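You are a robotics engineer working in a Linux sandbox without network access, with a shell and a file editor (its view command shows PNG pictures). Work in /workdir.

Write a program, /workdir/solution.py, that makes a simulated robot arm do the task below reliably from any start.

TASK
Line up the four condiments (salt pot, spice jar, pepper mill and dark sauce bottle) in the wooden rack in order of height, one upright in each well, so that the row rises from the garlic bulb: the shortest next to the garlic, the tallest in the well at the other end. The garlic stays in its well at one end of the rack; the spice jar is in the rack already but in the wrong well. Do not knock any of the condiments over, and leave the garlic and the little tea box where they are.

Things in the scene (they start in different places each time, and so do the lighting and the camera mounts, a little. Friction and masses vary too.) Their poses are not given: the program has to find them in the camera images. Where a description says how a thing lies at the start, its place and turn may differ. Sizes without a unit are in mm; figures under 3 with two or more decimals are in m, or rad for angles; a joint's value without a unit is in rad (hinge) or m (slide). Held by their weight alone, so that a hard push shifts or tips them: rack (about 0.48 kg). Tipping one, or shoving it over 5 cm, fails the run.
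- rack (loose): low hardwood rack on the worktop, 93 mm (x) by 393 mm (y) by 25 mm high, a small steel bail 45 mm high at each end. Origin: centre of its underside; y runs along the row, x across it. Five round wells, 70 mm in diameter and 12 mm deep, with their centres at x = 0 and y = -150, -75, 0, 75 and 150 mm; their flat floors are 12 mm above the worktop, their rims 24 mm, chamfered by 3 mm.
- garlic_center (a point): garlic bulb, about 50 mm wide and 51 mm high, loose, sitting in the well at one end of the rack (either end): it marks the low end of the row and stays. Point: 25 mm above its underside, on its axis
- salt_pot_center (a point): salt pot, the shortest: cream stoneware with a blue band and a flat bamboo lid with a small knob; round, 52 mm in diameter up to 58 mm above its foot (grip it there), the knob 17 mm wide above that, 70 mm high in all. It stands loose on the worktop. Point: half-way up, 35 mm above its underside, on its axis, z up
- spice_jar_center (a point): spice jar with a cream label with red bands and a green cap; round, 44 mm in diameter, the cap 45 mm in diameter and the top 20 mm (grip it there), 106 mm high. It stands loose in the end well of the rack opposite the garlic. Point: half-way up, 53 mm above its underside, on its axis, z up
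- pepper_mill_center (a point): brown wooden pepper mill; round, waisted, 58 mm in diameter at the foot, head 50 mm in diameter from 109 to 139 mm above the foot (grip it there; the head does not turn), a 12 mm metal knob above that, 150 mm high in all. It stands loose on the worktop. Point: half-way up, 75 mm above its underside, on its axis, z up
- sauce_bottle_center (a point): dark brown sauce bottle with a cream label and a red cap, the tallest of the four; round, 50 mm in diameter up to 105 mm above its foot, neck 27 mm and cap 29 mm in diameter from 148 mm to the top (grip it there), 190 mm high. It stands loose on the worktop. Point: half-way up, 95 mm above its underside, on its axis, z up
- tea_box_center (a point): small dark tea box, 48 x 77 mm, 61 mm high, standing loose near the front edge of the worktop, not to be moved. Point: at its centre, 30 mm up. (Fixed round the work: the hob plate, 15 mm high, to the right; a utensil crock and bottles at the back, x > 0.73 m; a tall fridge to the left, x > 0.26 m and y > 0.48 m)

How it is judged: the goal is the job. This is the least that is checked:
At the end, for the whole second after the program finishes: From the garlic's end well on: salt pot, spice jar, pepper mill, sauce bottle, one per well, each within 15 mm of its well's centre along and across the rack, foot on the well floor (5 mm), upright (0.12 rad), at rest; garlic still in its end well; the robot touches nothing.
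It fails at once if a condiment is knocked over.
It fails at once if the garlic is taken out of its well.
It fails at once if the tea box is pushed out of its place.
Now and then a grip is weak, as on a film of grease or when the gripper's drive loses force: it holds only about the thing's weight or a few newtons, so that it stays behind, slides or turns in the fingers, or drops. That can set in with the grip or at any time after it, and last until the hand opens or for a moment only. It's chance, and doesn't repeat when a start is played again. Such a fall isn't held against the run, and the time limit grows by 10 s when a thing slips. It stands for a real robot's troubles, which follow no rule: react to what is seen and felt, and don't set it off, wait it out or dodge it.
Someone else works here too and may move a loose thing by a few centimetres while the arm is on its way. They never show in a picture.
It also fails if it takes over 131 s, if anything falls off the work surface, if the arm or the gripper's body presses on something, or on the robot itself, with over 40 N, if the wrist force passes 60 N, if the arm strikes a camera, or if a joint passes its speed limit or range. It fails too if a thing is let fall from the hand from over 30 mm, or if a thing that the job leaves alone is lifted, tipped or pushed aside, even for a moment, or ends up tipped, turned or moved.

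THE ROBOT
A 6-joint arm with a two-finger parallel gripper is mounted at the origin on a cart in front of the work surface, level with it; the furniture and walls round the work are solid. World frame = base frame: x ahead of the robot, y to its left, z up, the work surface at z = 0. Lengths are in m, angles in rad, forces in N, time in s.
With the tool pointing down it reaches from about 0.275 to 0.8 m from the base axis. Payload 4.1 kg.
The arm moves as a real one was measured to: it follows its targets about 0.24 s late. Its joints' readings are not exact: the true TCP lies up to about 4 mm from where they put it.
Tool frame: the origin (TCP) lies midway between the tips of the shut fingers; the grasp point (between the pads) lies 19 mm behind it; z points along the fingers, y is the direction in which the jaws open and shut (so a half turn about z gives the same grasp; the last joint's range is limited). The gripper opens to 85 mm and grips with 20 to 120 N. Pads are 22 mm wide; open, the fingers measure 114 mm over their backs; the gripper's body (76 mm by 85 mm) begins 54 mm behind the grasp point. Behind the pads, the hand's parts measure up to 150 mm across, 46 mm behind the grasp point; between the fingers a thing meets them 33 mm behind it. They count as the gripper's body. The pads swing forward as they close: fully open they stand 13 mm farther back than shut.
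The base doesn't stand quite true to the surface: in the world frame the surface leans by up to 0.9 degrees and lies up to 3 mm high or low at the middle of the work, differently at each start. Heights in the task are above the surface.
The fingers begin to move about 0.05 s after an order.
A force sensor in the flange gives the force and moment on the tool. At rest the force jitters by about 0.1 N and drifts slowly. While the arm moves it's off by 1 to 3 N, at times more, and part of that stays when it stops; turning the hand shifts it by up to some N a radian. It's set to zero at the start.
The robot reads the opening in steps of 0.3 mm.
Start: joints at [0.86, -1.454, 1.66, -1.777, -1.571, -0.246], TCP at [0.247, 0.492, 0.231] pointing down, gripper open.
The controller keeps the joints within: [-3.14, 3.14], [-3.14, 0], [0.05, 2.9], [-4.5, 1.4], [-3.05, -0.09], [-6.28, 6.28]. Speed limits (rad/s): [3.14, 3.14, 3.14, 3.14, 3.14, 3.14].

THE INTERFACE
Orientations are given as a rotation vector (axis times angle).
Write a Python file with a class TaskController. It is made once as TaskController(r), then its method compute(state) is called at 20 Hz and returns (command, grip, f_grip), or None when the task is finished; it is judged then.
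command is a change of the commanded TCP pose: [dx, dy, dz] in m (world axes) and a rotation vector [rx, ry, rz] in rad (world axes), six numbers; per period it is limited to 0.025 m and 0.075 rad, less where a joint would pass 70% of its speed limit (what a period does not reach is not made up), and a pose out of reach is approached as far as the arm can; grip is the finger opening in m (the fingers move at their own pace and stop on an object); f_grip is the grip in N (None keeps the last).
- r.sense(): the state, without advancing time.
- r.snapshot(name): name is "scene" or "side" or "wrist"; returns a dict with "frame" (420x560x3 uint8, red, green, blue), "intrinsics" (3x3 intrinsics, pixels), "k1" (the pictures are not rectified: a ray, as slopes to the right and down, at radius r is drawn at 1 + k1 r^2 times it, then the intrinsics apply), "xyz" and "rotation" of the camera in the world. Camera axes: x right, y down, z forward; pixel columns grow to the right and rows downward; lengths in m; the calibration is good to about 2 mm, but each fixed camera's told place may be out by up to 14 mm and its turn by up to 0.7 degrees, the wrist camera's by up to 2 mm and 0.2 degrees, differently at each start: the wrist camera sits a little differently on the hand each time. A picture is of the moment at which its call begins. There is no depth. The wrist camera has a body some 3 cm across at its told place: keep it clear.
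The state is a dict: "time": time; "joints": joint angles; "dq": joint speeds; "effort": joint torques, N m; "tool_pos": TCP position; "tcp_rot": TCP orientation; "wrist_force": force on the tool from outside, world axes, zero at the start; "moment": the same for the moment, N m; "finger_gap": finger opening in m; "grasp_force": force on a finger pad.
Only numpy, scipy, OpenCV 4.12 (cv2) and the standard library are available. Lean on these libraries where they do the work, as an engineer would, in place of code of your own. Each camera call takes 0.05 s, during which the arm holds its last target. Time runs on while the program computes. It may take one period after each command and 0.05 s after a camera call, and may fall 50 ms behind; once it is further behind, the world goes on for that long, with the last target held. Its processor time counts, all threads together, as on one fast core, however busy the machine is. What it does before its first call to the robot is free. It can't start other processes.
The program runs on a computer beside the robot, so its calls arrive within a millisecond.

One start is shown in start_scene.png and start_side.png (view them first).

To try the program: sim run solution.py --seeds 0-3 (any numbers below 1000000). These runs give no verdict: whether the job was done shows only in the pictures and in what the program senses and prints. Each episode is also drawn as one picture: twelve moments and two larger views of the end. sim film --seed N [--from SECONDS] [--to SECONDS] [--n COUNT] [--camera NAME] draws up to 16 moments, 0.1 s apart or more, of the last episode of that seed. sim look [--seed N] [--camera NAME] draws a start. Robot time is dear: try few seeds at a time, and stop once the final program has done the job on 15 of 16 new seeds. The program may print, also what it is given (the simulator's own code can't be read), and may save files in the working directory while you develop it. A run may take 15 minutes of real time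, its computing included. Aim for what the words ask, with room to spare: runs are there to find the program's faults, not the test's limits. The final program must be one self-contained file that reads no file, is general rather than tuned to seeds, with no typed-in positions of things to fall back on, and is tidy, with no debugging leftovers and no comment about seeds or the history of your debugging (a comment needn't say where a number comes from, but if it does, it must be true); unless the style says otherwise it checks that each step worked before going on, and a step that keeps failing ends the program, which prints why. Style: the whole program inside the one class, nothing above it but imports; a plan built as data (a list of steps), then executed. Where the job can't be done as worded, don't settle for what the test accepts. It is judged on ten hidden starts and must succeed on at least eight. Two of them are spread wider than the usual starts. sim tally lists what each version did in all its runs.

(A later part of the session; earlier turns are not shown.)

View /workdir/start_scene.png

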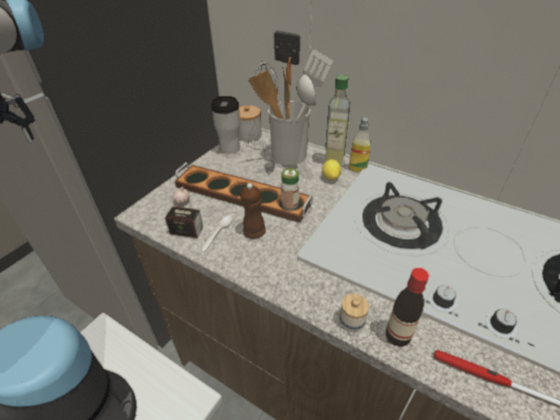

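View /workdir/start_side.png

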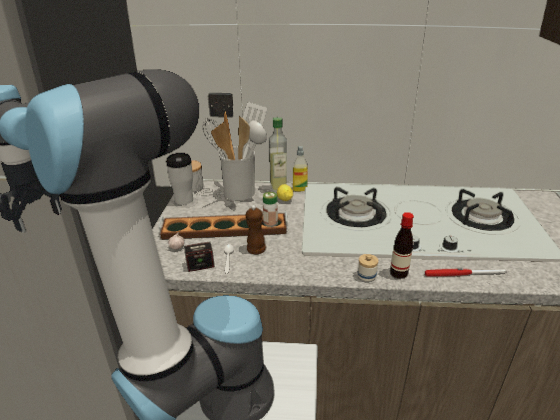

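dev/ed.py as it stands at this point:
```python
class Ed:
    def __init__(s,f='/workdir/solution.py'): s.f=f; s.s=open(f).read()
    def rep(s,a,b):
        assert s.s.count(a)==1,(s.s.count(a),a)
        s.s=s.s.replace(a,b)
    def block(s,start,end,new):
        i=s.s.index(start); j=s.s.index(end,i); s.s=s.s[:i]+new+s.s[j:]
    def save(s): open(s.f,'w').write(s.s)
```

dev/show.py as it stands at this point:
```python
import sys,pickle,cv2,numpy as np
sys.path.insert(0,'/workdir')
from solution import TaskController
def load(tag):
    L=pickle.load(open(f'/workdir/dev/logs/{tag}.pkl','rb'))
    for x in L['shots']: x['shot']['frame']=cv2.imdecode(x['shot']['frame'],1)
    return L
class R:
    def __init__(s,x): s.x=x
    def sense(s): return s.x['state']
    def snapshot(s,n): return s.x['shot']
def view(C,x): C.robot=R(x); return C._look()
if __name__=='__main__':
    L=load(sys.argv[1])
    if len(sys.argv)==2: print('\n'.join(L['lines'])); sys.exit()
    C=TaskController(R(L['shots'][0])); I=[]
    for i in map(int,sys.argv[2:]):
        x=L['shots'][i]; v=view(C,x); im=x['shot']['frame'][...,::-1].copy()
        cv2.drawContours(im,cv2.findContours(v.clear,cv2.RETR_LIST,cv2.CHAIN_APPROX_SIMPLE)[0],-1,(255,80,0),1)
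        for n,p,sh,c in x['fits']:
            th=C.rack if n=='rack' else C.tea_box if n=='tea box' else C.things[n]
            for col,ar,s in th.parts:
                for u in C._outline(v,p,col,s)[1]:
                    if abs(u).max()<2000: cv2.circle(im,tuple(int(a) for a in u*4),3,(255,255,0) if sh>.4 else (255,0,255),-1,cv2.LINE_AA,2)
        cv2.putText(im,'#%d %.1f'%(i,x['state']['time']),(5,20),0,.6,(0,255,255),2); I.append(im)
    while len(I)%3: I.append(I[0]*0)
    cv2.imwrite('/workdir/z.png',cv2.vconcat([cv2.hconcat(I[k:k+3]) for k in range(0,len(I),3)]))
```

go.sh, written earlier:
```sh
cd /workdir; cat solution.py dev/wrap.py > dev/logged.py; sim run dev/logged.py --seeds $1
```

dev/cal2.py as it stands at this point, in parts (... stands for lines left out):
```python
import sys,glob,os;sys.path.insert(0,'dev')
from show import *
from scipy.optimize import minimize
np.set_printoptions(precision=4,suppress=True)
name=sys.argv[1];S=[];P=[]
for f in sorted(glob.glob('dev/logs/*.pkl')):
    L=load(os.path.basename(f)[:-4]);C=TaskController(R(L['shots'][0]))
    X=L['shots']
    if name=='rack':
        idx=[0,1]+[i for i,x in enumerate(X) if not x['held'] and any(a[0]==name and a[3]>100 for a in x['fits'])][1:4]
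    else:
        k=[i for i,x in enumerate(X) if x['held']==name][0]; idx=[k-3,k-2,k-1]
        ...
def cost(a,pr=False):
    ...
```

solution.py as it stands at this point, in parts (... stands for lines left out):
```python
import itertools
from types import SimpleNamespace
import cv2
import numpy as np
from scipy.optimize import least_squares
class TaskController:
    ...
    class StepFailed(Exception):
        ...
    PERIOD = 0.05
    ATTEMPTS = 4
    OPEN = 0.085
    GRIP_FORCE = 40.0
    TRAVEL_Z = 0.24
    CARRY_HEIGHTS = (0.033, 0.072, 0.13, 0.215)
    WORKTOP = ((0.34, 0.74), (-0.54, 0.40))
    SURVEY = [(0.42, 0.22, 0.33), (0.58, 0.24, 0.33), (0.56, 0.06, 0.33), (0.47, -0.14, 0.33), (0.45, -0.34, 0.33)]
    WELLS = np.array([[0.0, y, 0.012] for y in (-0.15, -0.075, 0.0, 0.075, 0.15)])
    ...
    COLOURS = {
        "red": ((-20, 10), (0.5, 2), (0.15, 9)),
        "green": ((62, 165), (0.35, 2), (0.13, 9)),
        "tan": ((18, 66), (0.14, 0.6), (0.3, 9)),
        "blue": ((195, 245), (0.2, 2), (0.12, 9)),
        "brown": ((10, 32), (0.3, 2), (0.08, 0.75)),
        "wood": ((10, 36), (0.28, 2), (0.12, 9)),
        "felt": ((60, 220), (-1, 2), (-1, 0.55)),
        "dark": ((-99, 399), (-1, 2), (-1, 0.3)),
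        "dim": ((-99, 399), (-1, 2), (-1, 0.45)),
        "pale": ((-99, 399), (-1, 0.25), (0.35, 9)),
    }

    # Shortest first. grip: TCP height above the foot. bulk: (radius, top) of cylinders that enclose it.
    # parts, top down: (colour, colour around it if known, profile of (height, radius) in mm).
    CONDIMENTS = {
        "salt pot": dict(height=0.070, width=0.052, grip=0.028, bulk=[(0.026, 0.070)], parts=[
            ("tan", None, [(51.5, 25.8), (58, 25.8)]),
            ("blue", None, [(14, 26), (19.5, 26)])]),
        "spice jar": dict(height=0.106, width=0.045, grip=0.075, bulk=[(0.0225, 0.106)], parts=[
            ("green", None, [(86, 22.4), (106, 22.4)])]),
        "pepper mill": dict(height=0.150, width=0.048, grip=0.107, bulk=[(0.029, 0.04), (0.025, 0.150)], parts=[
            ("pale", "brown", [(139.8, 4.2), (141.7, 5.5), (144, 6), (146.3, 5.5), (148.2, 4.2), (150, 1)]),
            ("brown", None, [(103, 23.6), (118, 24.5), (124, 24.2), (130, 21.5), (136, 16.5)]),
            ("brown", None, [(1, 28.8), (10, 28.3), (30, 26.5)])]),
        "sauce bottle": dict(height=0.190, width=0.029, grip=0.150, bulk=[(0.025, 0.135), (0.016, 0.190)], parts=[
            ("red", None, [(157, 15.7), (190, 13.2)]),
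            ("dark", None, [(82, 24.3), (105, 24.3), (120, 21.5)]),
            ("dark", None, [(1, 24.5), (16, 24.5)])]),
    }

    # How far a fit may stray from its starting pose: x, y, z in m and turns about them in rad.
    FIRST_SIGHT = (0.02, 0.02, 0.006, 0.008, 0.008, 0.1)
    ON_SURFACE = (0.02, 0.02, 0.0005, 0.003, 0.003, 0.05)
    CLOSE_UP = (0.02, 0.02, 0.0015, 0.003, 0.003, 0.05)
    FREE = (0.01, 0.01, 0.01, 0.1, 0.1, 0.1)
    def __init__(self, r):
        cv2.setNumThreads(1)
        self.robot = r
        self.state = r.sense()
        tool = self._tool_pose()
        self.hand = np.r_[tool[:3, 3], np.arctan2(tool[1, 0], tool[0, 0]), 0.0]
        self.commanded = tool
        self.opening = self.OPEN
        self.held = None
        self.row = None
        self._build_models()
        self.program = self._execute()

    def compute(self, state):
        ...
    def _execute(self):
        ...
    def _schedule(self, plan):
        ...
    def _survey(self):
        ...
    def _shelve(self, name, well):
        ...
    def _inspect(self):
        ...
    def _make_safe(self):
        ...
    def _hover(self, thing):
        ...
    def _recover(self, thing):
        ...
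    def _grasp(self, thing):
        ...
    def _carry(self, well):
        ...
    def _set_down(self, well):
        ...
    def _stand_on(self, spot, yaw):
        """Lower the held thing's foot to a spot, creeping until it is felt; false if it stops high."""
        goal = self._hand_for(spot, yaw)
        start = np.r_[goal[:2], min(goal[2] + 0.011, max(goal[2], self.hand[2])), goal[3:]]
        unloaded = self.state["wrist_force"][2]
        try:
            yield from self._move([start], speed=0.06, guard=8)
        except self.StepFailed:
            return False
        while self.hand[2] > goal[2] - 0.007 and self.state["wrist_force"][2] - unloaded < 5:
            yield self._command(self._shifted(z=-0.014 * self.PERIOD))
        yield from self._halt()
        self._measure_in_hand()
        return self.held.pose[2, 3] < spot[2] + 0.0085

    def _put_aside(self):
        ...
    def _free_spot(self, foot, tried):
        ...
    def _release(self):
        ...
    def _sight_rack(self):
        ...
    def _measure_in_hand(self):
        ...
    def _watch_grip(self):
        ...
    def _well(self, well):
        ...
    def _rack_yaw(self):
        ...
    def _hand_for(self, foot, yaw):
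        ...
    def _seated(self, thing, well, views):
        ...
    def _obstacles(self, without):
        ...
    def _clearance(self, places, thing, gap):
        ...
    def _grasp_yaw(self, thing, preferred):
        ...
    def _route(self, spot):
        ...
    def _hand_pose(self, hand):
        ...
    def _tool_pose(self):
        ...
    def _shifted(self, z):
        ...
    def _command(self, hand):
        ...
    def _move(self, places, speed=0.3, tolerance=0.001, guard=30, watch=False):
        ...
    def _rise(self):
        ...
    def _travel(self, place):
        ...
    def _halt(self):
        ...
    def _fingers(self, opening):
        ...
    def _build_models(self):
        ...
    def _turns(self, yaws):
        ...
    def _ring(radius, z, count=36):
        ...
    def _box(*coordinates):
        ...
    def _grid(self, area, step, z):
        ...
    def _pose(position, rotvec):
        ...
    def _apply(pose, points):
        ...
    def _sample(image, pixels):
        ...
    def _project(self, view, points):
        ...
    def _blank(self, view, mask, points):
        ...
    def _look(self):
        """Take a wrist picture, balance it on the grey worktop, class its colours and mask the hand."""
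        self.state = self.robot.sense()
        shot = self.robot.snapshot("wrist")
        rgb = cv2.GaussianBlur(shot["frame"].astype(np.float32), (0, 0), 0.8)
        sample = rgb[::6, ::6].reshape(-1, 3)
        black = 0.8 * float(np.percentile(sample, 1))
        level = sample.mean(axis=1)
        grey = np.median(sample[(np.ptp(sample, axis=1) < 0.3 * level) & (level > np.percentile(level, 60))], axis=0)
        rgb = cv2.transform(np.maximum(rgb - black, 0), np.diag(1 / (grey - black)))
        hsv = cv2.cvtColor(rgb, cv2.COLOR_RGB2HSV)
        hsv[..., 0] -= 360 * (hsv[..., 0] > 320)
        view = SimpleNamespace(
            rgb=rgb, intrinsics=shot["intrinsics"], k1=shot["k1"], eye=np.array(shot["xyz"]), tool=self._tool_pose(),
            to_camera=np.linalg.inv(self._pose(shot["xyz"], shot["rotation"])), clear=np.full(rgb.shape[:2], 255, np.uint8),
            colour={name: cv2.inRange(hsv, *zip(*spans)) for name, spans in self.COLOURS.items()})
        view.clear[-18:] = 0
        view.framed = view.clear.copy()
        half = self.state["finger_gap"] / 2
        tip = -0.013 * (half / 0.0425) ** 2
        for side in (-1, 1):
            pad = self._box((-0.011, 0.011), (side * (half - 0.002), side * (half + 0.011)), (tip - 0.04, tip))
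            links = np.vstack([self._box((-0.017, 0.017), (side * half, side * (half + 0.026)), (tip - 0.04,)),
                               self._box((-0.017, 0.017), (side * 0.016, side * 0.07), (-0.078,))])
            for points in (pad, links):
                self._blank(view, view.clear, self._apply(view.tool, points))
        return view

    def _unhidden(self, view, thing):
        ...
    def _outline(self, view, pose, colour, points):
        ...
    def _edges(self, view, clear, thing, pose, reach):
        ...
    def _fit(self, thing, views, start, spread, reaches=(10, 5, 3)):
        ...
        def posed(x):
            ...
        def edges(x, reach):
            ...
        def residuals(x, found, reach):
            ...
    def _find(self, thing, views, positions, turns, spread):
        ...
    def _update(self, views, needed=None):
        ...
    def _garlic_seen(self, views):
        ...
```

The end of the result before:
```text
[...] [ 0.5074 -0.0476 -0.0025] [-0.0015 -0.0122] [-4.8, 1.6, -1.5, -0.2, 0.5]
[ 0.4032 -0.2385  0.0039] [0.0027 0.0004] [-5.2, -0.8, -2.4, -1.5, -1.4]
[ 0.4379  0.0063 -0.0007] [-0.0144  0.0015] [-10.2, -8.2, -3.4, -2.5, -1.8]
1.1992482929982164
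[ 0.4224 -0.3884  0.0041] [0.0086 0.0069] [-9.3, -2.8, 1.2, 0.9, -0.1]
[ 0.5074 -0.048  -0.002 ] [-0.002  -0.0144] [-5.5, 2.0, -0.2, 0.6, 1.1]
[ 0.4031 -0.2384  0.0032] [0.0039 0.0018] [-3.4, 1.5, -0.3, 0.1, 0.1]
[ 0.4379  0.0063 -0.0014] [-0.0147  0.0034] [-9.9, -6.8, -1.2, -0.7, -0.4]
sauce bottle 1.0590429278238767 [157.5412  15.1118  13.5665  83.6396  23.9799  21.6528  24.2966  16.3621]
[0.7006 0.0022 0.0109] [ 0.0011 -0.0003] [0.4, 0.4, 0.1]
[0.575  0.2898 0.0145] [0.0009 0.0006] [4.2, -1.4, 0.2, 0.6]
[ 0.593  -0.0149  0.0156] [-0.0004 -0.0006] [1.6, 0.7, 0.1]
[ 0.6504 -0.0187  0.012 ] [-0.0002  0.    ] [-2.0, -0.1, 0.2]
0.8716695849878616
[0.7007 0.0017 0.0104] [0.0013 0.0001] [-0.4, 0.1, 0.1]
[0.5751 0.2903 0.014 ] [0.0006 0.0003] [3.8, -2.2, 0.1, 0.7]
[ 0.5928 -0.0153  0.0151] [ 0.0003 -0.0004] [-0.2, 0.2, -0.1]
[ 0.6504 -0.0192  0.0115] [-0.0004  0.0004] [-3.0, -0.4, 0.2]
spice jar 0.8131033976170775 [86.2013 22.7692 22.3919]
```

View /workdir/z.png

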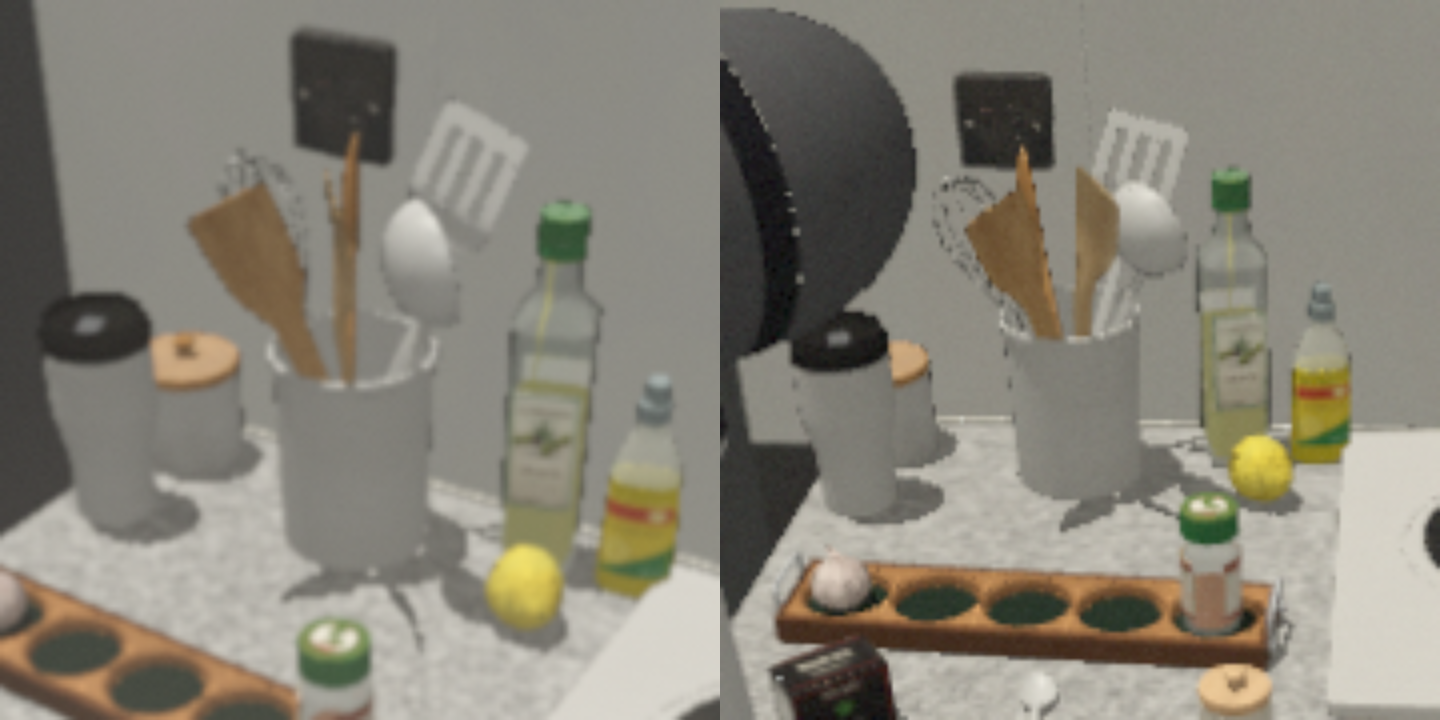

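```bash
cd /workdir; python3 - <<'E'
import numpy as np,sys
from scipy.spatial.transform import Rotation as R
def ray(K,rv,uv): d=R.from_rotvec(rv).apply([(uv[0]-K[1])/K[0],(uv[1]-K[2])/K[0],1]);return d/np.linalg.norm(d)
for u,v in [((247.5,75),(212,127.5)),((289,53),(240,112)),((289,53),(225.7,107)),((303,70),(254,116)),((341,71),(278,113)),((223,98),(180,151))]:
    a=ray((375.5,281.7,209.1),[-2.0226,1.1433,-.4793],u);b=ray((447.2,282.2,212.7),[-1.6455,1.536,-.8156],v)
    A=np.array([-.0211,-.425,.6543]);B=np.array([-.5775,-.1631,.7782]);t=np.linalg.lstsq(np.c_[a,-b],B-A)[0];print((A+t[0]*a).round(3),(B+t[1]*b).round(3))
sys.path.insert(0,'dev')
from ed import Ed
e=Ed();rep=e.rep
rep("[(51.5, 25.8), (58, 25.8)]","[(51, 25.8), (58, 25.8)]")
rep("[(14, 26), (19.5, 26)]","[(14, 26.2), (19.5, 26.2)]")
rep("[(86, 22.4), (106, 22.4)]","[(86, 22.7), (106, 22.4)]")
rep("[(139.8, 4.2), (141.7, 5.5), (144, 6), (146.3, 5.5), (148.2, 4.2), (150, 1)]","[(139.8, 4.4), (141.8, 5.8), (144.3, 6.3), (146.8, 5.8), (148.8, 4.4), (150, 2)]")
rep("[(103, 23.6), (118, 24.5), (124, 24.2), (130, 21.5), (136, 16.5)]","[(103, 23.7), (118, 24.7), (124, 24.2), (130, 20.8), (136, 16.5)]")
rep("[(1, 28.8), (10, 28.3), (30, 26.5)]","[(1, 28.5), (10, 28.4), (30, 26.8)]")
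rep("[(157, 15.7), (190, 13.2)]","[(157.5, 15.1), (190, 13.6)]")
rep("[(82, 24.3), (105, 24.3), (120, 21.5)]","[(83.5, 24), (105, 24), (120, 21.6)]")
rep("[(1, 24.5), (16, 24.5)]","[(1, 24.3), (16, 24.3)]")
rep("spot[2] + 0.0085","spot[2] + 0.009")
e.save()
E
bash dev/go.sh 5-8
```

```text
[0.773 0.2   0.277] [0.764 0.195 0.25 ]
[0.856 0.117 0.321] [0.84  0.114 0.275]
[0.979 0.193 0.274] [0.97  0.191 0.247]
[0.853 0.073 0.284] [0.844 0.069 0.259]
[0.939 0.001 0.264] [ 0.93  -0.003  0.239]
[0.809 0.332 0.17 ] [0.801 0.327 0.149]
seed 5: ran (68.69 s, 1.29 s of it while the program computed)
  peaks (forces smoothed over 0.04 s; joint_speed as a share of its limit): {'wrist_N': 15.17, 'joint_speed': 0.54}
  printed:
    log ddcab8
      20.2 stand spice jar True hand +1.5 foot +1.2
      21.5 seated spice jar True [0.7 1.7 1.3] [ 0.01 -0.01] 1.00 70
      33.6 stand sauce bottle True hand +3.6 foot +4.3
      35.1 seated sauce bottle True [ 0.3 -0.6  5.4] [-0.   -0.02] 0.93 90
      48.0 stand salt pot True hand +2.3 foot +1.6
      49.4 seated salt pot True [ 0.7  1.3 -0.4] [0. 0.] 0.94 88
      63.1 stand pepper mill True hand +4.2 foot +5.0
      64.4 seated pepper mill True [ 0.4 -0.9  5.8] [-0.02 -0.02] 0.89 98
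      67.2 seated salt pot True [ 1.1 -0.3  0.7] [ 0. -0.] 0.95 36
      67.2 seated spice jar True [2.  0.3 1.3] [0. 0.] 0.97 38
      67.2 seated pepper mill True [ 1.  -0.2  2.8] [-0.02 -0.02] 0.76 113
      67.2 seated sauce bottle True [0.6 1.1 1.7] [-0.01 -0.02] 0.73 70
    The condiments stand in the rack in order of height.
seed 6: ran (65.46 s, 1.31 s of it while the program computed)
  peaks (forces smoothed over 0.04 s; joint_speed as a share of its limit): {'wrist_N': 14.81, 'joint_speed': 0.52}
  printed:
    log e1878c
      19.1 stand spice jar True hand +1.5 foot +1.6
      20.4 seated spice jar True [ 1.  -0.3  1.3] [ 0.01 -0.02] 1.00 70
      31.4 stand sauce bottle True hand +3.4 foot +3.7
      32.9 seated sauce bottle True [ 0.2 -0.1  3.9] [ 0.01 -0.01] 0.91 90
      44.3 stand pepper mill True hand +3.7 foot +4.1
      45.6 seated pepper mill True [ 0.8 -1.1  5. ] [-0.   -0.02] 0.85 94
      59.7 stand salt pot True hand +4.3 foot +2.0
      61.0 seated salt pot True [0.4 0.9 0.5] [0.01 0.01] 0.81 77
      64.0 seated salt pot True [ 0.9 -0.3  0.8] [ 0. -0.] 1.00 38
      64.0 seated spice jar True [ 2.7 -2.3  0.7] [0. 0.] 1.00 37
      64.0 seated pepper mill True [ 1.5 -0.7  3. ] [-0.01 -0.02] 0.93 143
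      64.0 seated sauce bottle True [1.  1.6 0.7] [ 0.   -0.02] 0.81 76
    The condiments stand in the rack in order of height.
seed 7: ran (62.69 s, 1.24 s of it while the program computed)
  peaks (forces smoothed over 0.04 s; joint_speed as a share of its limit): {'wrist_N': 14.29, 'joint_speed': 0.41}
  printed:
    log a1bc05
      17.6 stand spice jar True hand +0.9 foot +1.3
      19.0 seated spice jar True [0.1 0.6 1.2] [-0.    0.04] 0.99 69
      29.4 stand pepper mill True hand +3.7 foot +4.0
      30.7 seated pepper mill True [0.4 0.2 4. ] [-0.01  0.01] 0.88 98
      41.1 stand sauce bottle True hand +2.8 foot +2.3
      42.6 seated sauce bottle True [-0.2 -0.   1.7] [-0.01 -0.  ] 0.90 89
      57.0 stand salt pot True hand +1.6 foot +2.3
      58.3 seated salt pot True [-0.1 -0.6  2.3] [-0. -0.] 0.90 86
      61.2 seated salt pot True [-0.6  0.   1.6] [ 0. -0.] 1.00 38
      61.2 seated spice jar True [-0.2  4.1  0.8] [-0. -0.] 1.00 40
      61.2 seated pepper mill True [-0.5  0.   3.9] [0.01 0.  ] 0.86 115
      61.2 seated sauce bottle True [ 0.6 -0.8  0.2] [-0.01 -0.  ] 0.87 67
    The condiments stand in the rack in order of height.
seed 8: ran (83.83 s, 1.63 s of it while the program computed)
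  peaks (forces smoothed over 0.04 s; joint_speed as a share of its limit): {'wrist_N': 13.99, 'joint_speed': 0.55}; upsets: ['salt_pot was moved 16 mm at 23.6 s']
  printed:
    log f766f1
      19.0 stand spice jar True hand +1.5 foot +1.5
      20.3 seated spice jar True [-0.5  0.   1.8] [ 0.03 -0.03] 0.99 69
    24.4 s: shelve salt pot 1, attempt 1: it is no longer under the hand
      37.4 stand salt pot True hand +2.1 foot +2.3
      38.8 seated salt pot True [-0.   0.6  2.4] [ 0.01 -0.01] 0.70 67
    44.0 s: shelve pepper mill 3, attempt 1: it slipped in the fingers
      45.5 stand pepper mill True hand +1.1 foot +1.8
    50.3 s: shelve pepper mill 3, attempt 2: it slipped in the fingers
      51.7 stand pepper mill True hand -3.8 foot +1.2
      62.9 stand pepper mill True hand +4.4 foot +4.1
      64.2 seated pepper mill True [ 0.4 -0.5  4.4] [0.01 0.02] 0.92 102
      78.0 stand sauce bottle True hand +3.5 foot +3.9
      79.5 seated sauce bottle True [ 0.2 -0.3  3.8] [ 0.01 -0.  ] 0.91 91
      82.3 seated salt pot True [ 0.1 -0.9  1.5] [0. 0.] 0.87 33
      82.3 seated spice jar True [ 3.2 -2.9  1. ] [-0.  0.] 0.95 35
      82.3 seated pepper mill True [ 1.7 -0.7  2.9] [-0.01  0.02] 0.82 125
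      82.3 seated sauce bottle True [1.1 1.9 1.4] [-0.   -0.01] 0.75 74
    The condiments stand in the rack in order of height.
seed 5 drawn, picture: /workdir/pics/film_19_5.png
seed 6 drawn, picture: /workdir/pics/film_19_6.png
seed 7 drawn, picture: /workdir/pics/film_19_7.png
seed 8 drawn, picture: /workdir/pics/film_19_8.png
4 run
```

```bash
cd /workdir; python3 dev/show.py f766f1 | awk '$1>41.5 && $1<57'| cut -c1-170 | grep -v rack; python3 dev/show.py f766f1 | awk '$1>22 && $1<28'| cut -c1-170 | grep salt;  python3 dev/show.py f766f1 | grep ROUTE | cut -c1-200
```

View /workdir/pics/film_19_8.png

```text
42.15 #123 fit pepper mill [ 429.7 -112.4    1.8] [0.003 0.014] d [ 0.1 -0.6  1.6] 0.97 114
43.15 #124 fit pepper mill [ 429.7 -113.     2.4] [0.003 0.016] d [ 0.1 -0.6  0.6] 0.98 161
43.65 #125 HELD pepper mill [  0.5   0.2 107.3] [-0.018 -0.003] d [ 0.2 -0.2 -0.5] 0.98 161 gap 46.4 gf 39.8 [0.5 8.8 7.7] [ 430. -113.  109.]
43.65 ROUTE [[0.43, -0.112, 0.141, -1.235], [0.458, -0.045, 0.141, -1.235], [0.487, 0.062, 0.141, -1.235], [0.525, 0.162, 0.141, -1.235], [0.58, 0.205, 0.141, -1.235]] ro
43.75 #126 HELD pepper mill [  1.3  -0.4 107. ] [-0.021  0.001] d [ 0.8 -0.6  0.3] 0.98 163 gap 46.1 gf 38.6 [1.6 8.1 2.9] [ 430. -113.  109.]
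43.85 #127 HELD pepper mill [  1.3  -1.9 107.1] [-0.024  0.014] d [ 2.3 -0.1  0.2] 0.98 161 gap 46.1 gf 36.8 [ 1.4  8.4 -0.5] [ 430. -112.  110.]
43.95 #128 HELD pepper mill [  0.5  -7.9 108. ] [-0.022  0.064] d [ 7.7  2.6 -0.7] 0.99 163 gap 46.1 gf 33.0 [ 1.   8.2 -1.7] [ 430. -112.  112.]
44.05 #129 HELD pepper mill [  0.8 -10.2 108. ] [-0.023  0.084] d [10.   3.2 -0.7] 0.98 160 gap 46.1 gf 31.9 [ 1.9  9.1 -2. ] [ 430. -112.  116.]
44.30 #130 HELD pepper mill [  0.8 -10.3 108.2] [-0.025  0.083] d [10.   3.1 -1. ] 0.97 159 gap 46.1 gf 31.9 [ 2.3  8.6 -1.8] [ 430. -112.  121.]
45.45 #131 HELD pepper mill [  0.6 -10.  106.7] [-0.02   0.082] d [-0.3  0.1  1.6] 0.96 158 gap 46.1 gf 34.5 [ 1.4  8.3 -0.7] [ 430. -113.  111.]
45.45 stand pepper mill True hand +1.1 foot +1.8 [ 0.44  -0.11   0.002] [ 1.4  8.3 -0.7]
47.25 #132 fit salt pot [632.7  61.3  10.8] [ 0. -0.] d [ 3.1 -2.4  0. ] 0.92 11
47.25 #132 fit pepper mill [ 439.3 -109.1    4.2] [-0.084 -0.008] d [-0.2  0.7 -0. ] 0.29 26
47.25 #132 fit pepper mill [ 449.4 -106.8    3.8] [-0.083 -0.008] d [-2.  -1.  -0.4] 0.51 45
47.25 #132 fit pepper mill [ 428.9 -128.9    4.2] [-0.084 -0.008] d [1.4 0.9 0. ] 0.07 6
47.25 #132 fit pepper mill [ 476.1 -127.3    4.2] [-0.084 -0.008] d [ 0.6 -1.6  0. ] 0.07 6
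47.25 #132 fit pepper mill [ 439.  -109.     1.7] [0.002 0.017] d [-10.4  -2.2  -2.1] 0.85 75
48.40 #133 fit pepper mill [ 449.4 -106.4    3.2] [-0.083 -0.008] d [-0.1  0.4 -0.6] 0.59 69
48.40 #133 fit pepper mill [ 449.4 -106.4    3.2] [-0.083 -0.008] d [-4.1  0.4 -0.6] 0.59 68
48.40 #133 fit pepper mill [ 436.4 -136.2    3.9] [-0.084 -0.008] d [-1.1  2.6  0.1] 0.05 6
48.40 #133 fit pepper mill [ 478.5 -127.2    3.8] [-0.083 -0.008] d [-3.  -0.4 -0. ] 0.05 6
49.40 #134 fit pepper mill [ 448.9 -105.9    2.4] [-0.082 -0.008] d [-0.4  0.5 -0.9] 0.56 90
49.40 #134 fit pepper mill [ 449.  -106.     2.5] [-0.082 -0.009] d [-4.4  0.4 -0.8] 0.57 91
49.40 #134 fit pepper mill [ 440.6 -142.9    3.2] [-0.083 -0.007] d [-0.8 -0.4 -0. ] 0.07 10
49.40 #134 fit pepper mill [ 477.2 -134.8    3.1] [-0.083 -0.008] d [-0.2 -0.4 -0.1] 0.06 9
49.90 #135 HELD pepper mill [ -1.6  10.2 110.7] [-0.02  -0.075] d [-9.5 -2.6 -2.6] 0.53 86 gap 46.1 gf 40.1 [0.5 8.8 6.6] [ 450. -107.  111.]
49.90 #135 HELD pepper mill [ -1.3  10.1 107.9] [-0.009 -0.086] d [-9.3 -2.9  0.2] 0.93 154 gap 46.1 gf 40.1 [0.5 8.8 6.6] [ 450. -107.  111.]
49.90 #135 HELD pepper mill [-15.7   0.8 107.6] [ 0.115 -0.007] d [  5.1 -16.   -3.7] 0.56 87 gap 46.1 gf 40.1 [0.5 8.8 6.6] [ 450. -107.  111.]
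49.90 #135 HELD pepper mill [ 19.7   6.6 108.9] [-0.206 -0.059] d [-9.5  8.4 -4.6] 0.43 74 gap 46.1 gf 40.1 [0.5 8.8 6.6] [ 450. -107.  111.]
49.90 #135 HELD pepper mill [ -2.9   9.6 118.9] [0.025 0.006] d [-9.4 -1.1  4.2] 0.26 38 gap 46.1 gf 40.1 [0.5 8.8 6.6] [ 450. -107.  111.]
49.90 #135 HELD pepper mill [-39.1 -11.2 105.7] [0.3   0.093] d [10.   6.6 12.7] 0.61 76 gap 46.1 gf 40.1 [0.5 8.8 6.6] [ 450. -107.  111.]
49.90 #135 HELD pepper mill [ 35.8   4.6 116.4] [-0.25   0.038] d [-3.5 -2.6  2.5] 0.07 11 gap 46.1 gf 40.1 [0.5 8.8 6.6] [ 450. -107.  111.]
49.90 #135 HELD pepper mill [ -4.1   9.9 126.2] [ 0.063 -0.027] d [-10.   -0.1  11.8] 0.24 34 gap 46.1 gf 40.1 [0.5 8.8 6.6] [ 450. -107.  111.]
49.90 #135 HELD pepper mill [-42.9 -18.5 112.9] [0.295 0.165] d [16.8  9.  20. ] 0.31 39 gap 46.1 gf 40.1 [0.5 8.8 6.6] [ 450. -107.  111.]
49.90 #135 HELD pepper mill [ 45.5   3.6 134.8] [-0.278  0.063] d [-0.6 -7.9 -1.4] 0.11 16 gap 46.1 gf 40.1 [0.5 8.8 6.6] [ 450. -107.  111.]
49.90 ROUTE [[0.449, -0.106, 0.141, -1.235], [0.48, -0.033, 0.141, -1.245], [0.511, 0.083, 0.141, -1.258], [0.549, 0.182, 0.141, -1.263], [0.599, 0.206, 0.141, -1.263]] r
50.12 #136 HELD pepper mill [ -1.2  10.1 107.7] [-0.01  -0.086] d [ 0.1 -0.1  0.2] 0.96 159 gap 46.1 gf 40.6 [0.8 8.4 4.1] [ 449. -107.  110.]
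50.23 #137 HELD pepper mill [ -1.2   4.2 108.7] [-0.006 -0.037] d [ 5.6  1.9 -0.8] 0.96 158 gap 46.6 gf 18.9 [ 1.3  8.4 -0.1] [ 449. -106.  111.]
50.33 #138 HELD pepper mill [  0.7  -5.1 109.6] [-0.019  0.041] d [15.1  3.2 -1.7] 0.99 160 gap 46.6 gf 14.6 [ 1.6  8.5 -0.7] [ 449. -106.  113.]
50.58 #139 HELD pepper mill [ -0.6  -6.2 114.2] [-0.015  0.049] d [15.6  4.8 -6.3] 0.97 153 gap 46.4 gf 19.6 [2.  8.8 2.1] [ 450. -107.  117.]
51.73 #140 HELD pepper mill [ -4.4  -8.5 108.1] [-0.002  0.069] d [1.  4.3 6. ] 0.98 160 gap 46.4 gf 21.0 [ 2.   8.6 -1.8] [ 450. -107.  112.]
51.73 stand pepper mill True hand -3.8 foot +1.2 [ 0.455 -0.104  0.002] [ 2.   8.6 -1.8]
53.58 #141 fit salt pot [632.7  61.5  10.7] [ 0. -0.] d [ 3.1 -2.2 -0. ] 0.94 17
53.58 #141 fit pepper mill [464.1 -95.    3.3] [-0.065 -0.021] d [ 8.   4.6 -0.4] 0.55 48
53.58 #141 fit pepper mill [464.1 -95.    3.3] [-0.065 -0.021] d [-0.   0.6 -0.4] 0.55 48
53.58 #141 fit pepper mill [ 489.8 -115.7    3.7] [-0.065 -0.021] d [ 1.7 -0.1  0. ] 0.10 8
53.58 #141 fit pepper mill [ 443.3 -110.9    3.8] [-0.065 -0.021] d [3.2 4.6 0.1] 0.07 6
53.58 #141 fit pepper mill [455.7 -98.6   1.5] [0.005 0.015] d [-8.4 -3.6 -1.8] 0.85 75
54.73 #142 fit pepper mill [463.6 -94.6   2.6] [-0.064 -0.021] d [-0.5  0.4 -0.7] 0.61 70
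55.73 #143 fit pepper mill [463.5 -94.5   2.3] [-0.063 -0.021] d [-0.1  0.  -0.3] 0.62 100
56.23 #144 HELD pepper mill [  0.8   8.9 106.6] [-0.002 -0.074] d [-8.  -3.8  1. ] 0.92 154 gap 46.1 gf 40.0 [-0.   8.5  6.7] [464. -95. 110.]
56.23 ROUTE [[0.464, -0.095, 0.14, -1.263], [0.491, -0.023, 0.14, -1.259], [0.516, 0.089, 0.14, -1.253], [0.547, 0.185, 0.14, -1.251], [0.595, 0.207, 0.14, -1.251]] room 
56.33 #145 HELD pepper mill [  0.7   8.9 107.1] [-0.005 -0.075] d [ 0.   0.1 -0.4] 0.96 158 gap 46.1 gf 40.0 [-0.1  8.6  6.5] [464. -95. 110.]
56.43 #146 HELD pepper mill [  0.8   8.7 107.2] [-0.006 -0.074] d [ 0.2  0.  -0.6] 0.95 156 gap 46.1 gf 41.1 [ 2.   8.2 -1.1] [464. -95. 110.]
56.53 #147 HELD pepper mill [  1.    8.7 107.2] [-0.008 -0.074] d [ 0.3 -0.1 -0.6] 0.95 156 gap 46.1 gf 41.1 [ 1.7  8.9 -1.2] [463. -95. 112.]
56.63 #148 HELD pepper mill [  1.    8.7 107.4] [-0.009 -0.075] d [ 0.3 -0.2 -0.7] 0.94 155 gap 46.1 gf 41.1 [ 2.   8.7 -1.5] [464. -95. 116.]
56.73 #149 HELD pepper mill [  1.1   8.8 107.4] [-0.01  -0.075] d [ 0.3 -0.3 -0.8] 0.94 156 gap 46.1 gf 41.1 [ 2.8  8.1 -2.1] [464. -95. 121.]
56.83 #150 HELD pepper mill [  1.2   8.8 107.3] [-0.009 -0.074] d [ 0.3 -0.3 -0.6] 0.96 158 gap 46.1 gf 41.1 [ 2.9  7.8 -2. ] [464. -95. 127.]
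56.93 #151 HELD pepper mill [  1.2   8.7 107.5] [-0.01  -0.075] d [ 0.3 -0.3 -0.8] 0.96 160 gap 46.1 gf 41.1 [ 2.3  7.9 -2.2] [464. -95. 133.]
22.88 #50 fit salt pot [489.7 -40.8  -0.3] [ 0.    -0.001] d [-2.7  1.  -0.1] 0.73 32
22.88 #50 fit salt pot [489.8 -41.1  -0.7] [-0.004  0.003] d [ 0.1 -0.3 -0.4] 0.70 31
24.45 #51 fit salt pot [490.8 -44.1  -0.1] [ 0.    -0.001] d [ 1.  -3.3  0.3] 0.10 10
24.45 #51 fit salt pot [529.9 -73.4  -0.7] [ 0.    -0.001] d [ 0.1 -0.7 -0.4] 0.25 20
24.45 #51 fit salt pot [433.9   3.3  -0.2] [ 0.001 -0.001] d [-3.8  0.   0.2] 0.10 7
24.45 #51 fit salt pot [509.8  23.4  -0.3] [ 0.001 -0.001] d [0.1 4.2 0. ] 0.24 24
26.10 #52 fit salt pot [492.6 -35.6  -0.4] [ 0.    -0.001] d [ 2.9  5.2 -0. ] 0.38 16
26.10 #52 fit salt pot [499.  -27.8  -0.5] [ 0.    -0.001] d [ 1.3 -3.1 -0.1] 0.79 33
26.10 #52 fit salt pot [424.2 -49.6  -0.2] [ 0.    -0.001] d [-5.5  3.2  0.1] 0.32 17
26.10 #52 fit salt pot [523.1 -78.6  -0.3] [ 0.    -0.001] d [-2.6 -1.9  0.1] 0.40 17
26.65 #53 fit salt pot [498.6 -27.8  -0.6] [ 0.    -0.001] d [-0.4  0.  -0.1] 0.88 37
26.65 #53 fit salt pot [498.7 -27.8  -0.9] [-0.003 -0.001] d [ 0.1  0.1 -0.4] 0.88 37
13.53 ROUTE [[0.55, 0.274, 0.108, -1.23], [0.564, 0.238, 0.108, -1.232], [0.577, 0.202, 0.108, -1.234], [0.591, 0.167, 0.108, -1.235], [0.604, 0.131, 0.108, -1.235]] room 0.01
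15.38 ROUTE [[0.571, 0.22, 0.108, -1.233], [0.579, 0.198, 0.108, -1.234], [0.588, 0.176, 0.108, -1.237], [0.596, 0.153, 0.108, -1.237], [0.605, 0.131, 0.108, -1.237]] room 0.066
29.60 ROUTE [[0.498, -0.027, 0.059, -0.022], [0.513, -0.015, 0.059, -0.466], [0.516, -0.009, 0.059, -1.02], [0.543, 0.01, 0.059, -1.242], [0.631, 0.062, 0.059, -1.242]] room 0.02
33.95 ROUTE [[0.553, 0.016, 0.059, -1.242], [0.572, 0.035, 0.059, -1.243], [0.578, 0.039, 0.059, -1.244], [0.592, 0.043, 0.059, -1.245], [0.631, 0.064, 0.059, -1.245]] room 0.02
43.65 ROUTE [[0.43, -0.112, 0.141, -1.235], [0.458, -0.045, 0.141, -1.235], [0.487, 0.062, 0.141, -1.235], [0.525, 0.162, 0.141, -1.235], [0.58, 0.205, 0.141, -1.235]] room 0.023
49.90 ROUTE [[0.449, -0.106, 0.141, -1.235], [0.48, -0.033, 0.141, -1.245], [0.511, 0.083, 0.141, -1.258], [0.549, 0.182, 0.141, -1.263], [0.599, 0.206, 0.141, -1.263]] room 0.02
56.23 ROUTE [[0.464, -0.095, 0.14, -1.263], [0.491, -0.023, 0.14, -1.259], [0.516, 0.089, 0.14, -1.253], [0.547, 0.185, 0.14, -1.251], [0.595, 0.207, 0.14, -1.251]] room 0.021
59.48 ROUTE [[0.53, 0.143, 0.14, -1.251], [0.536, 0.156, 0.14, -1.248], [0.537, 0.167, 0.14, -1.243], [0.548, 0.182, 0.14, -1.241], [0.588, 0.208, 0.14, -1.241]] room 0.026
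69.33 ROUTE [[0.402, -0.287, 0.181, -1.237], [0.415, -0.181, 0.181, -1.237], [0.449, -0.0, 0.181, -1.237], [0.498, 0.177, 0.181, -1.237], [0.555, 0.275, 0.181, -1.237]] room 0.011
74.08 ROUTE [[0.498, 0.177, 0.181, -1.237], [0.514, 0.204, 0.181, -1.237], [0.513, 0.225, 0.181, -1.237], [0.519, 0.246, 0.181, -1.237], [0.555, 0.275, 0.181, -1.237]] room 0.011
```

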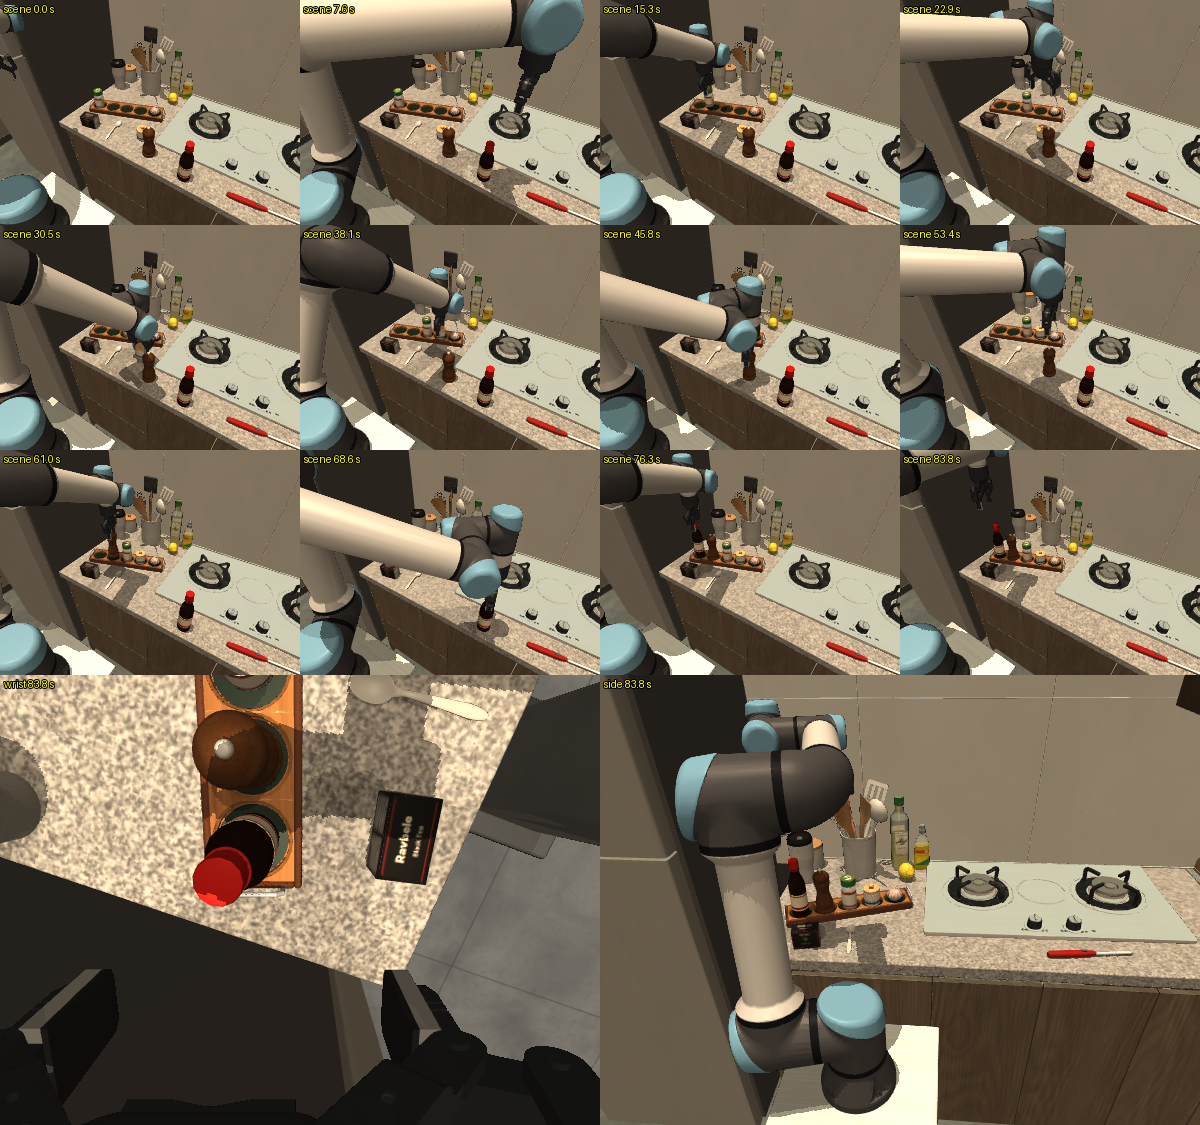

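```bash
cd /workdir; python3 dev/show.py f766f1 50 51 52 125 130 136
```

View /workdir/z.png

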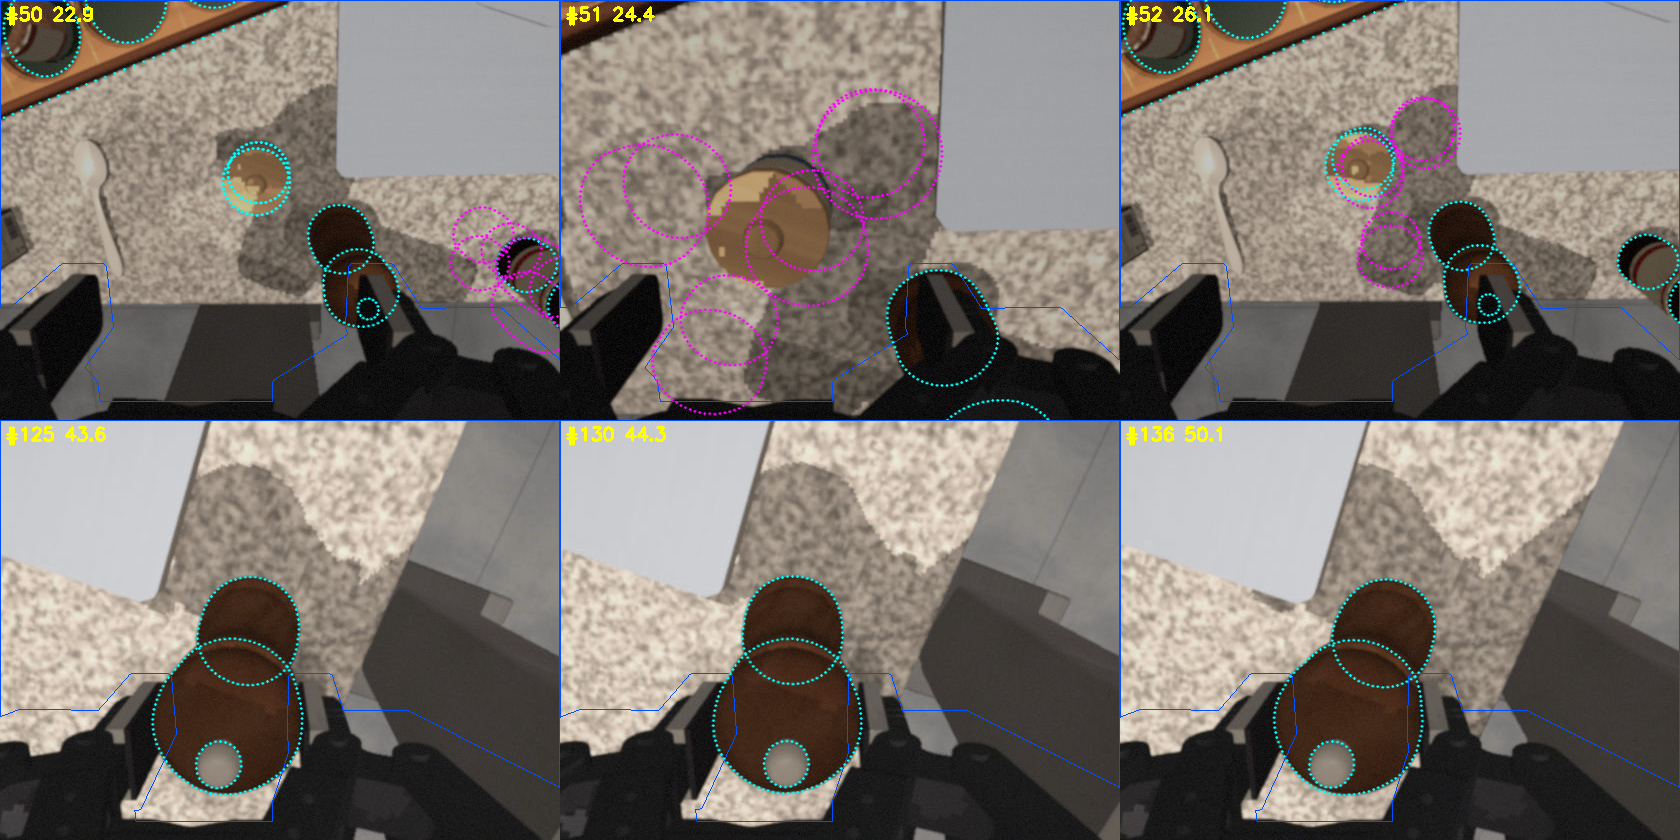

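```bash
cd /workdir; python3 - <<'E'
import sys;sys.path.insert(0,'dev')
from ed import Ed
e=Ed();rep=e.rep
e.block("        sample = rgb[::6, ::6].reshape(-1, 3)","        rgb = cv2.transform",'''        black = 0.8 * float(np.percentile(rgb[::4, ::4], 1))
        patches = cv2.resize(rgb, None, fx=0.1, fy=0.1, interpolation=cv2.INTER_AREA)
        speckle = cv2.resize(cv2.absdiff(rgb[..., 1], cv2.blur(rgb[..., 1], (9, 9))), None, fx=0.1, fy=0.1, interpolation=cv2.INTER_AREA)
        level = patches.mean(axis=2)
        worktop = patches[(cv2.erode(speckle, np.ones((3, 3))) > 0.012 * level) & (np.ptp(patches, axis=2) < 0.35 * level) & (level > 50)]
        if len(worktop) > 100:
            self.white = np.percentile(worktop, 75, axis=0)
''')
rep("np.diag(1 / (grey - black))","np.diag(1 / (self.white - black))")
rep("        self.row = None\n","        self.row = None\n        self.white = np.full(3, 150.0)\n")
rep("balance it on the grey worktop","balance it on the speckled grey worktop")
e.save()
E
cat > dev/stat.py <<'E'
import sys,glob,os;sys.path.insert(0,'dev')
from show import *
np.set_printoptions(precision=2,suppress=True,linewidth=150)
from collections import defaultdict
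for f in sorted(glob.glob('dev/logs/*.pkl')):
    L=load(os.path.basename(f)[:-4]);C=TaskController(R(L['shots'][0]));W=[];S=defaultdict(list)
    for i,x in enumerate(L['shots']):
        if x['held'] and i%8: continue
        v=view(C,x);W.append(C.white); hsv=cv2.cvtColor(v.rgb,cv2.COLOR_RGB2HSV);hsv[...,0]-=360*(hsv[...,0]>320)
        for n,p,sh,c in x['fits']:
            if sh<.8 or c<30: continue
            P={'salt pot':[('lid',C._ring(.02,.058))],'spice jar':[('cap',C._ring(.02,.106))],'pepper mill':[('mill',C._ring(.017,.135))],'sauce bottle':[('red',C._ring(.009,.19))]}.get(n,[])
            if n=='rack' and i<8: P=[('wood',C._box((-.04,.04),np.linspace(-.1,.1,9),(.024,))),('felt',C._ring(.02,.012))]
            for k,q in P:
                u=C._project(v,C._apply(p,q))[None]; ok=C._sample(v.clear,u)[0]>250; S[k]+=list(C._sample(hsv,u)[0][ok])
    W=np.array(W);print(f,'white',W[0].round(),np.percentile(W[:,1],[0,10,50,90,100]).round(),'r/b',np.percentile(W[:,0]/W[:,2],[0,50,100]))
    for k in sorted(S): print('   ',k,*np.percentile(S[k],[3,50,97],axis=0).T)
E
mv dev/stat.py dev/colstat.py; python3 dev/colstat.py
```

```text
dev/logs/08b077.pkl white [165. 155. 142.] [126. 141. 154. 186. 192.] r/b [1.14 1.16 1.18]
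    cap [67.03 80.87 93.84] [0.39 0.46 0.58] [0.35 0.7  0.74]
Traceback (most recent call last):
  File "/workdir/dev/colstat.py", line 17, in <module>
    for k in sorted(S): print('   ',k,*np.percentile(S[k],[3,50,97],axis=0).T)
                                       ~~~~~~~~~~~~~^^^^^^^^^^^^^^^^^^^^^^^
IndexError: index -1 is out of bounds for axis 0 with size 0
```

```bash
cd /workdir; sed -i 's/for k in sorted(S): print/for k in [k for k in sorted(S) if S[k]]: print/' dev/colstat.py; python3 dev/colstat.py
```

```text
dev/logs/08b077.pkl white [165. 155. 142.] [126. 141. 154. 186. 192.] r/b [1.14 1.16 1.18]
    cap [67.03 80.87 93.84] [0.39 0.46 0.58] [0.35 0.7  0.74]
    lid [32.74 35.24 39.23] [0.29 0.4  0.44] [0.73 0.86 1.39]
    mill [20.59 23.12 24.66] [0.5  0.59 0.75] [0.23 0.44 0.5 ]
    red [0.09 0.94 2.39] [0.7  0.88 0.92] [0.63 0.65 1.2 ]
    wood [21.22 22.28 23.47] [0.51 0.58 0.68] [0.32 0.47 0.63]
dev/logs/4f3242.pkl white [178. 170. 157.] [148. 165. 192. 197. 204.] r/b [1.11 1.12 1.15]
    cap [68.46 81.76 94.27] [0.42 0.49 0.53] [0.35 0.42 0.75]
    felt [148.01 149.28 150.21] [0.13 0.13 0.13] [0.52 0.53 0.54]
    lid [33.39 46.64 72.93] [0.18 0.24 0.39] [0.72 1.14 1.2 ]
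    mill [21.44 24.51 26.99] [0.52 0.76 0.89] [0.2  0.24 0.45]
    red [0.54 0.88 1.61] [0.68 0.81 0.83] [0.63 0.67 1.12]
    wood [23.69 25.56 26.87] [0.55 0.57 0.67] [0.31 0.65 0.75]
dev/logs/72b57a.pkl white [149. 145. 140.] [123. 126. 142. 163. 191.] r/b [1.06 1.07 1.08]
    cap [70.91 84.58 96.92] [0.45 0.54 0.61] [0.28 0.31 0.74]
    felt [136.29 145.6  146.  ] [0.16 0.16 0.17] [0.46 0.47 0.49]
    lid [27.57 30.54 32.43] [0.32 0.36 0.45] [0.64 1.3  1.37]
    mill [19.29 24.16 28.29] [0.41 0.81 1.  ] [0.16 0.22 0.47]
    red [0.27 1.33 2.78] [0.74 0.85 0.94] [0.55 0.58 1.23]
    wood [22.99 24.23 25.32] [0.59 0.61 0.64] [0.59 0.68 0.77]
dev/logs/a1bc05.pkl white [184. 177. 171.] [120. 141. 177. 191. 193.] r/b [1.06 1.07 1.09]
    cap [ 65.71  80.93 103.78] [0.48 0.56 0.63] [0.23 0.25 0.56]
    felt [133.29 135.27 135.7 ] [0.17 0.17 0.17] [0.45 0.46 0.46]
    lid [30.35 31.53 34.03] [0.4  0.46 0.49] [0.49 0.58 1.09]
    mill [18.77 23.63 28.5 ] [0.35 0.77 0.96] [0.15 0.19 0.49]
    red [-0.44  1.45  3.04] [0.83 0.88 0.95] [0.41 0.45 0.51]
    wood [21.79 23.22 24.5 ] [0.57 0.61 0.66] [0.37 0.57 0.71]
dev/logs/ddcab8.pkl white [203. 195. 182.] [151. 167. 193. 197. 204.] r/b [1.11 1.12 1.15]
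    cap [67.67 80.79 91.21] [0.42 0.49 0.54] [0.34 0.43 0.76]
    felt [137.77 145.58 147.81] [0.11 0.12 0.13] [0.52 0.53 0.54]
    lid [33.61 44.81 70.89] [0.18 0.25 0.39] [0.72 1.13 1.19]
    mill [21.31 24.52 27.63] [0.25 0.76 0.88] [0.18 0.24 0.47]
    red [0.58 0.86 1.39] [0.68 0.81 0.83] [0.63 0.66 1.12]
    wood [23.18 25.63 26.75] [0.54 0.57 0.68] [0.32 0.67 0.77]
dev/logs/e1878c.pkl white [165. 161. 156.] [131. 140. 159. 179. 188.] r/b [1.05 1.06 1.07]
    cap [68.97 82.45 95.28] [0.44 0.5  0.55] [0.41 0.44 0.81]
    felt [132.16 135.94 138.5 ] [0.14 0.15 0.17] [0.42 0.48 0.49]
    lid [30.64 33.03 49.87] [0.26 0.4  0.42] [0.8  0.87 1.2 ]
    mill [20.82 24.84 28.24] [0.23 0.75 0.88] [0.21 0.27 0.47]
    red [0.63 1.33 2.26] [0.65 0.82 0.85] [0.73 0.76 1.16]
    wood [24.63 26.17 27.34] [0.56 0.57 0.59] [0.61 0.7  0.74]
dev/logs/e8565b.pkl white [175. 169. 162.] [139. 147. 176. 191. 193.] r/b [1.07 1.08 1.1 ]
    cap [70.72 82.59 95.12] [0.46 0.57 0.62] [0.26 0.29 0.79]
    lid [32.08 33.54 35.37] [0.39 0.42 0.44] [0.63 0.68 0.79]
    mill [19.99 24.87 28.61] [0.78 0.91 1.  ] [0.15 0.17 0.2 ]
    red [0.63 1.88 3.18] [0.81 0.86 0.94] [0.51 0.54 0.57]
dev/logs/f766f1.pkl white [203. 191. 176.] [151. 158. 187. 197. 202.] r/b [1.15 1.17 1.2 ]
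    cap [69.71 80.34 88.03] [0.43 0.51 0.58] [0.33 0.45 0.79]
    felt [128.14 131.1  140.29] [0.12 0.13 0.15] [0.45 0.48 0.49]
    lid [29.06 30.89 72.69] [0.2  0.4  0.42] [0.7  0.84 1.19]
    mill [20.46 23.66 29.84] [0.12 0.77 0.94] [0.17 0.28 0.6 ]
    red [-0.05  0.66  1.48] [0.8  0.81 0.87] [0.6  0.63 0.78]
    wood [20.77 23.12 24.74] [0.54 0.59 0.67] [0.36 0.54 0.81]
```

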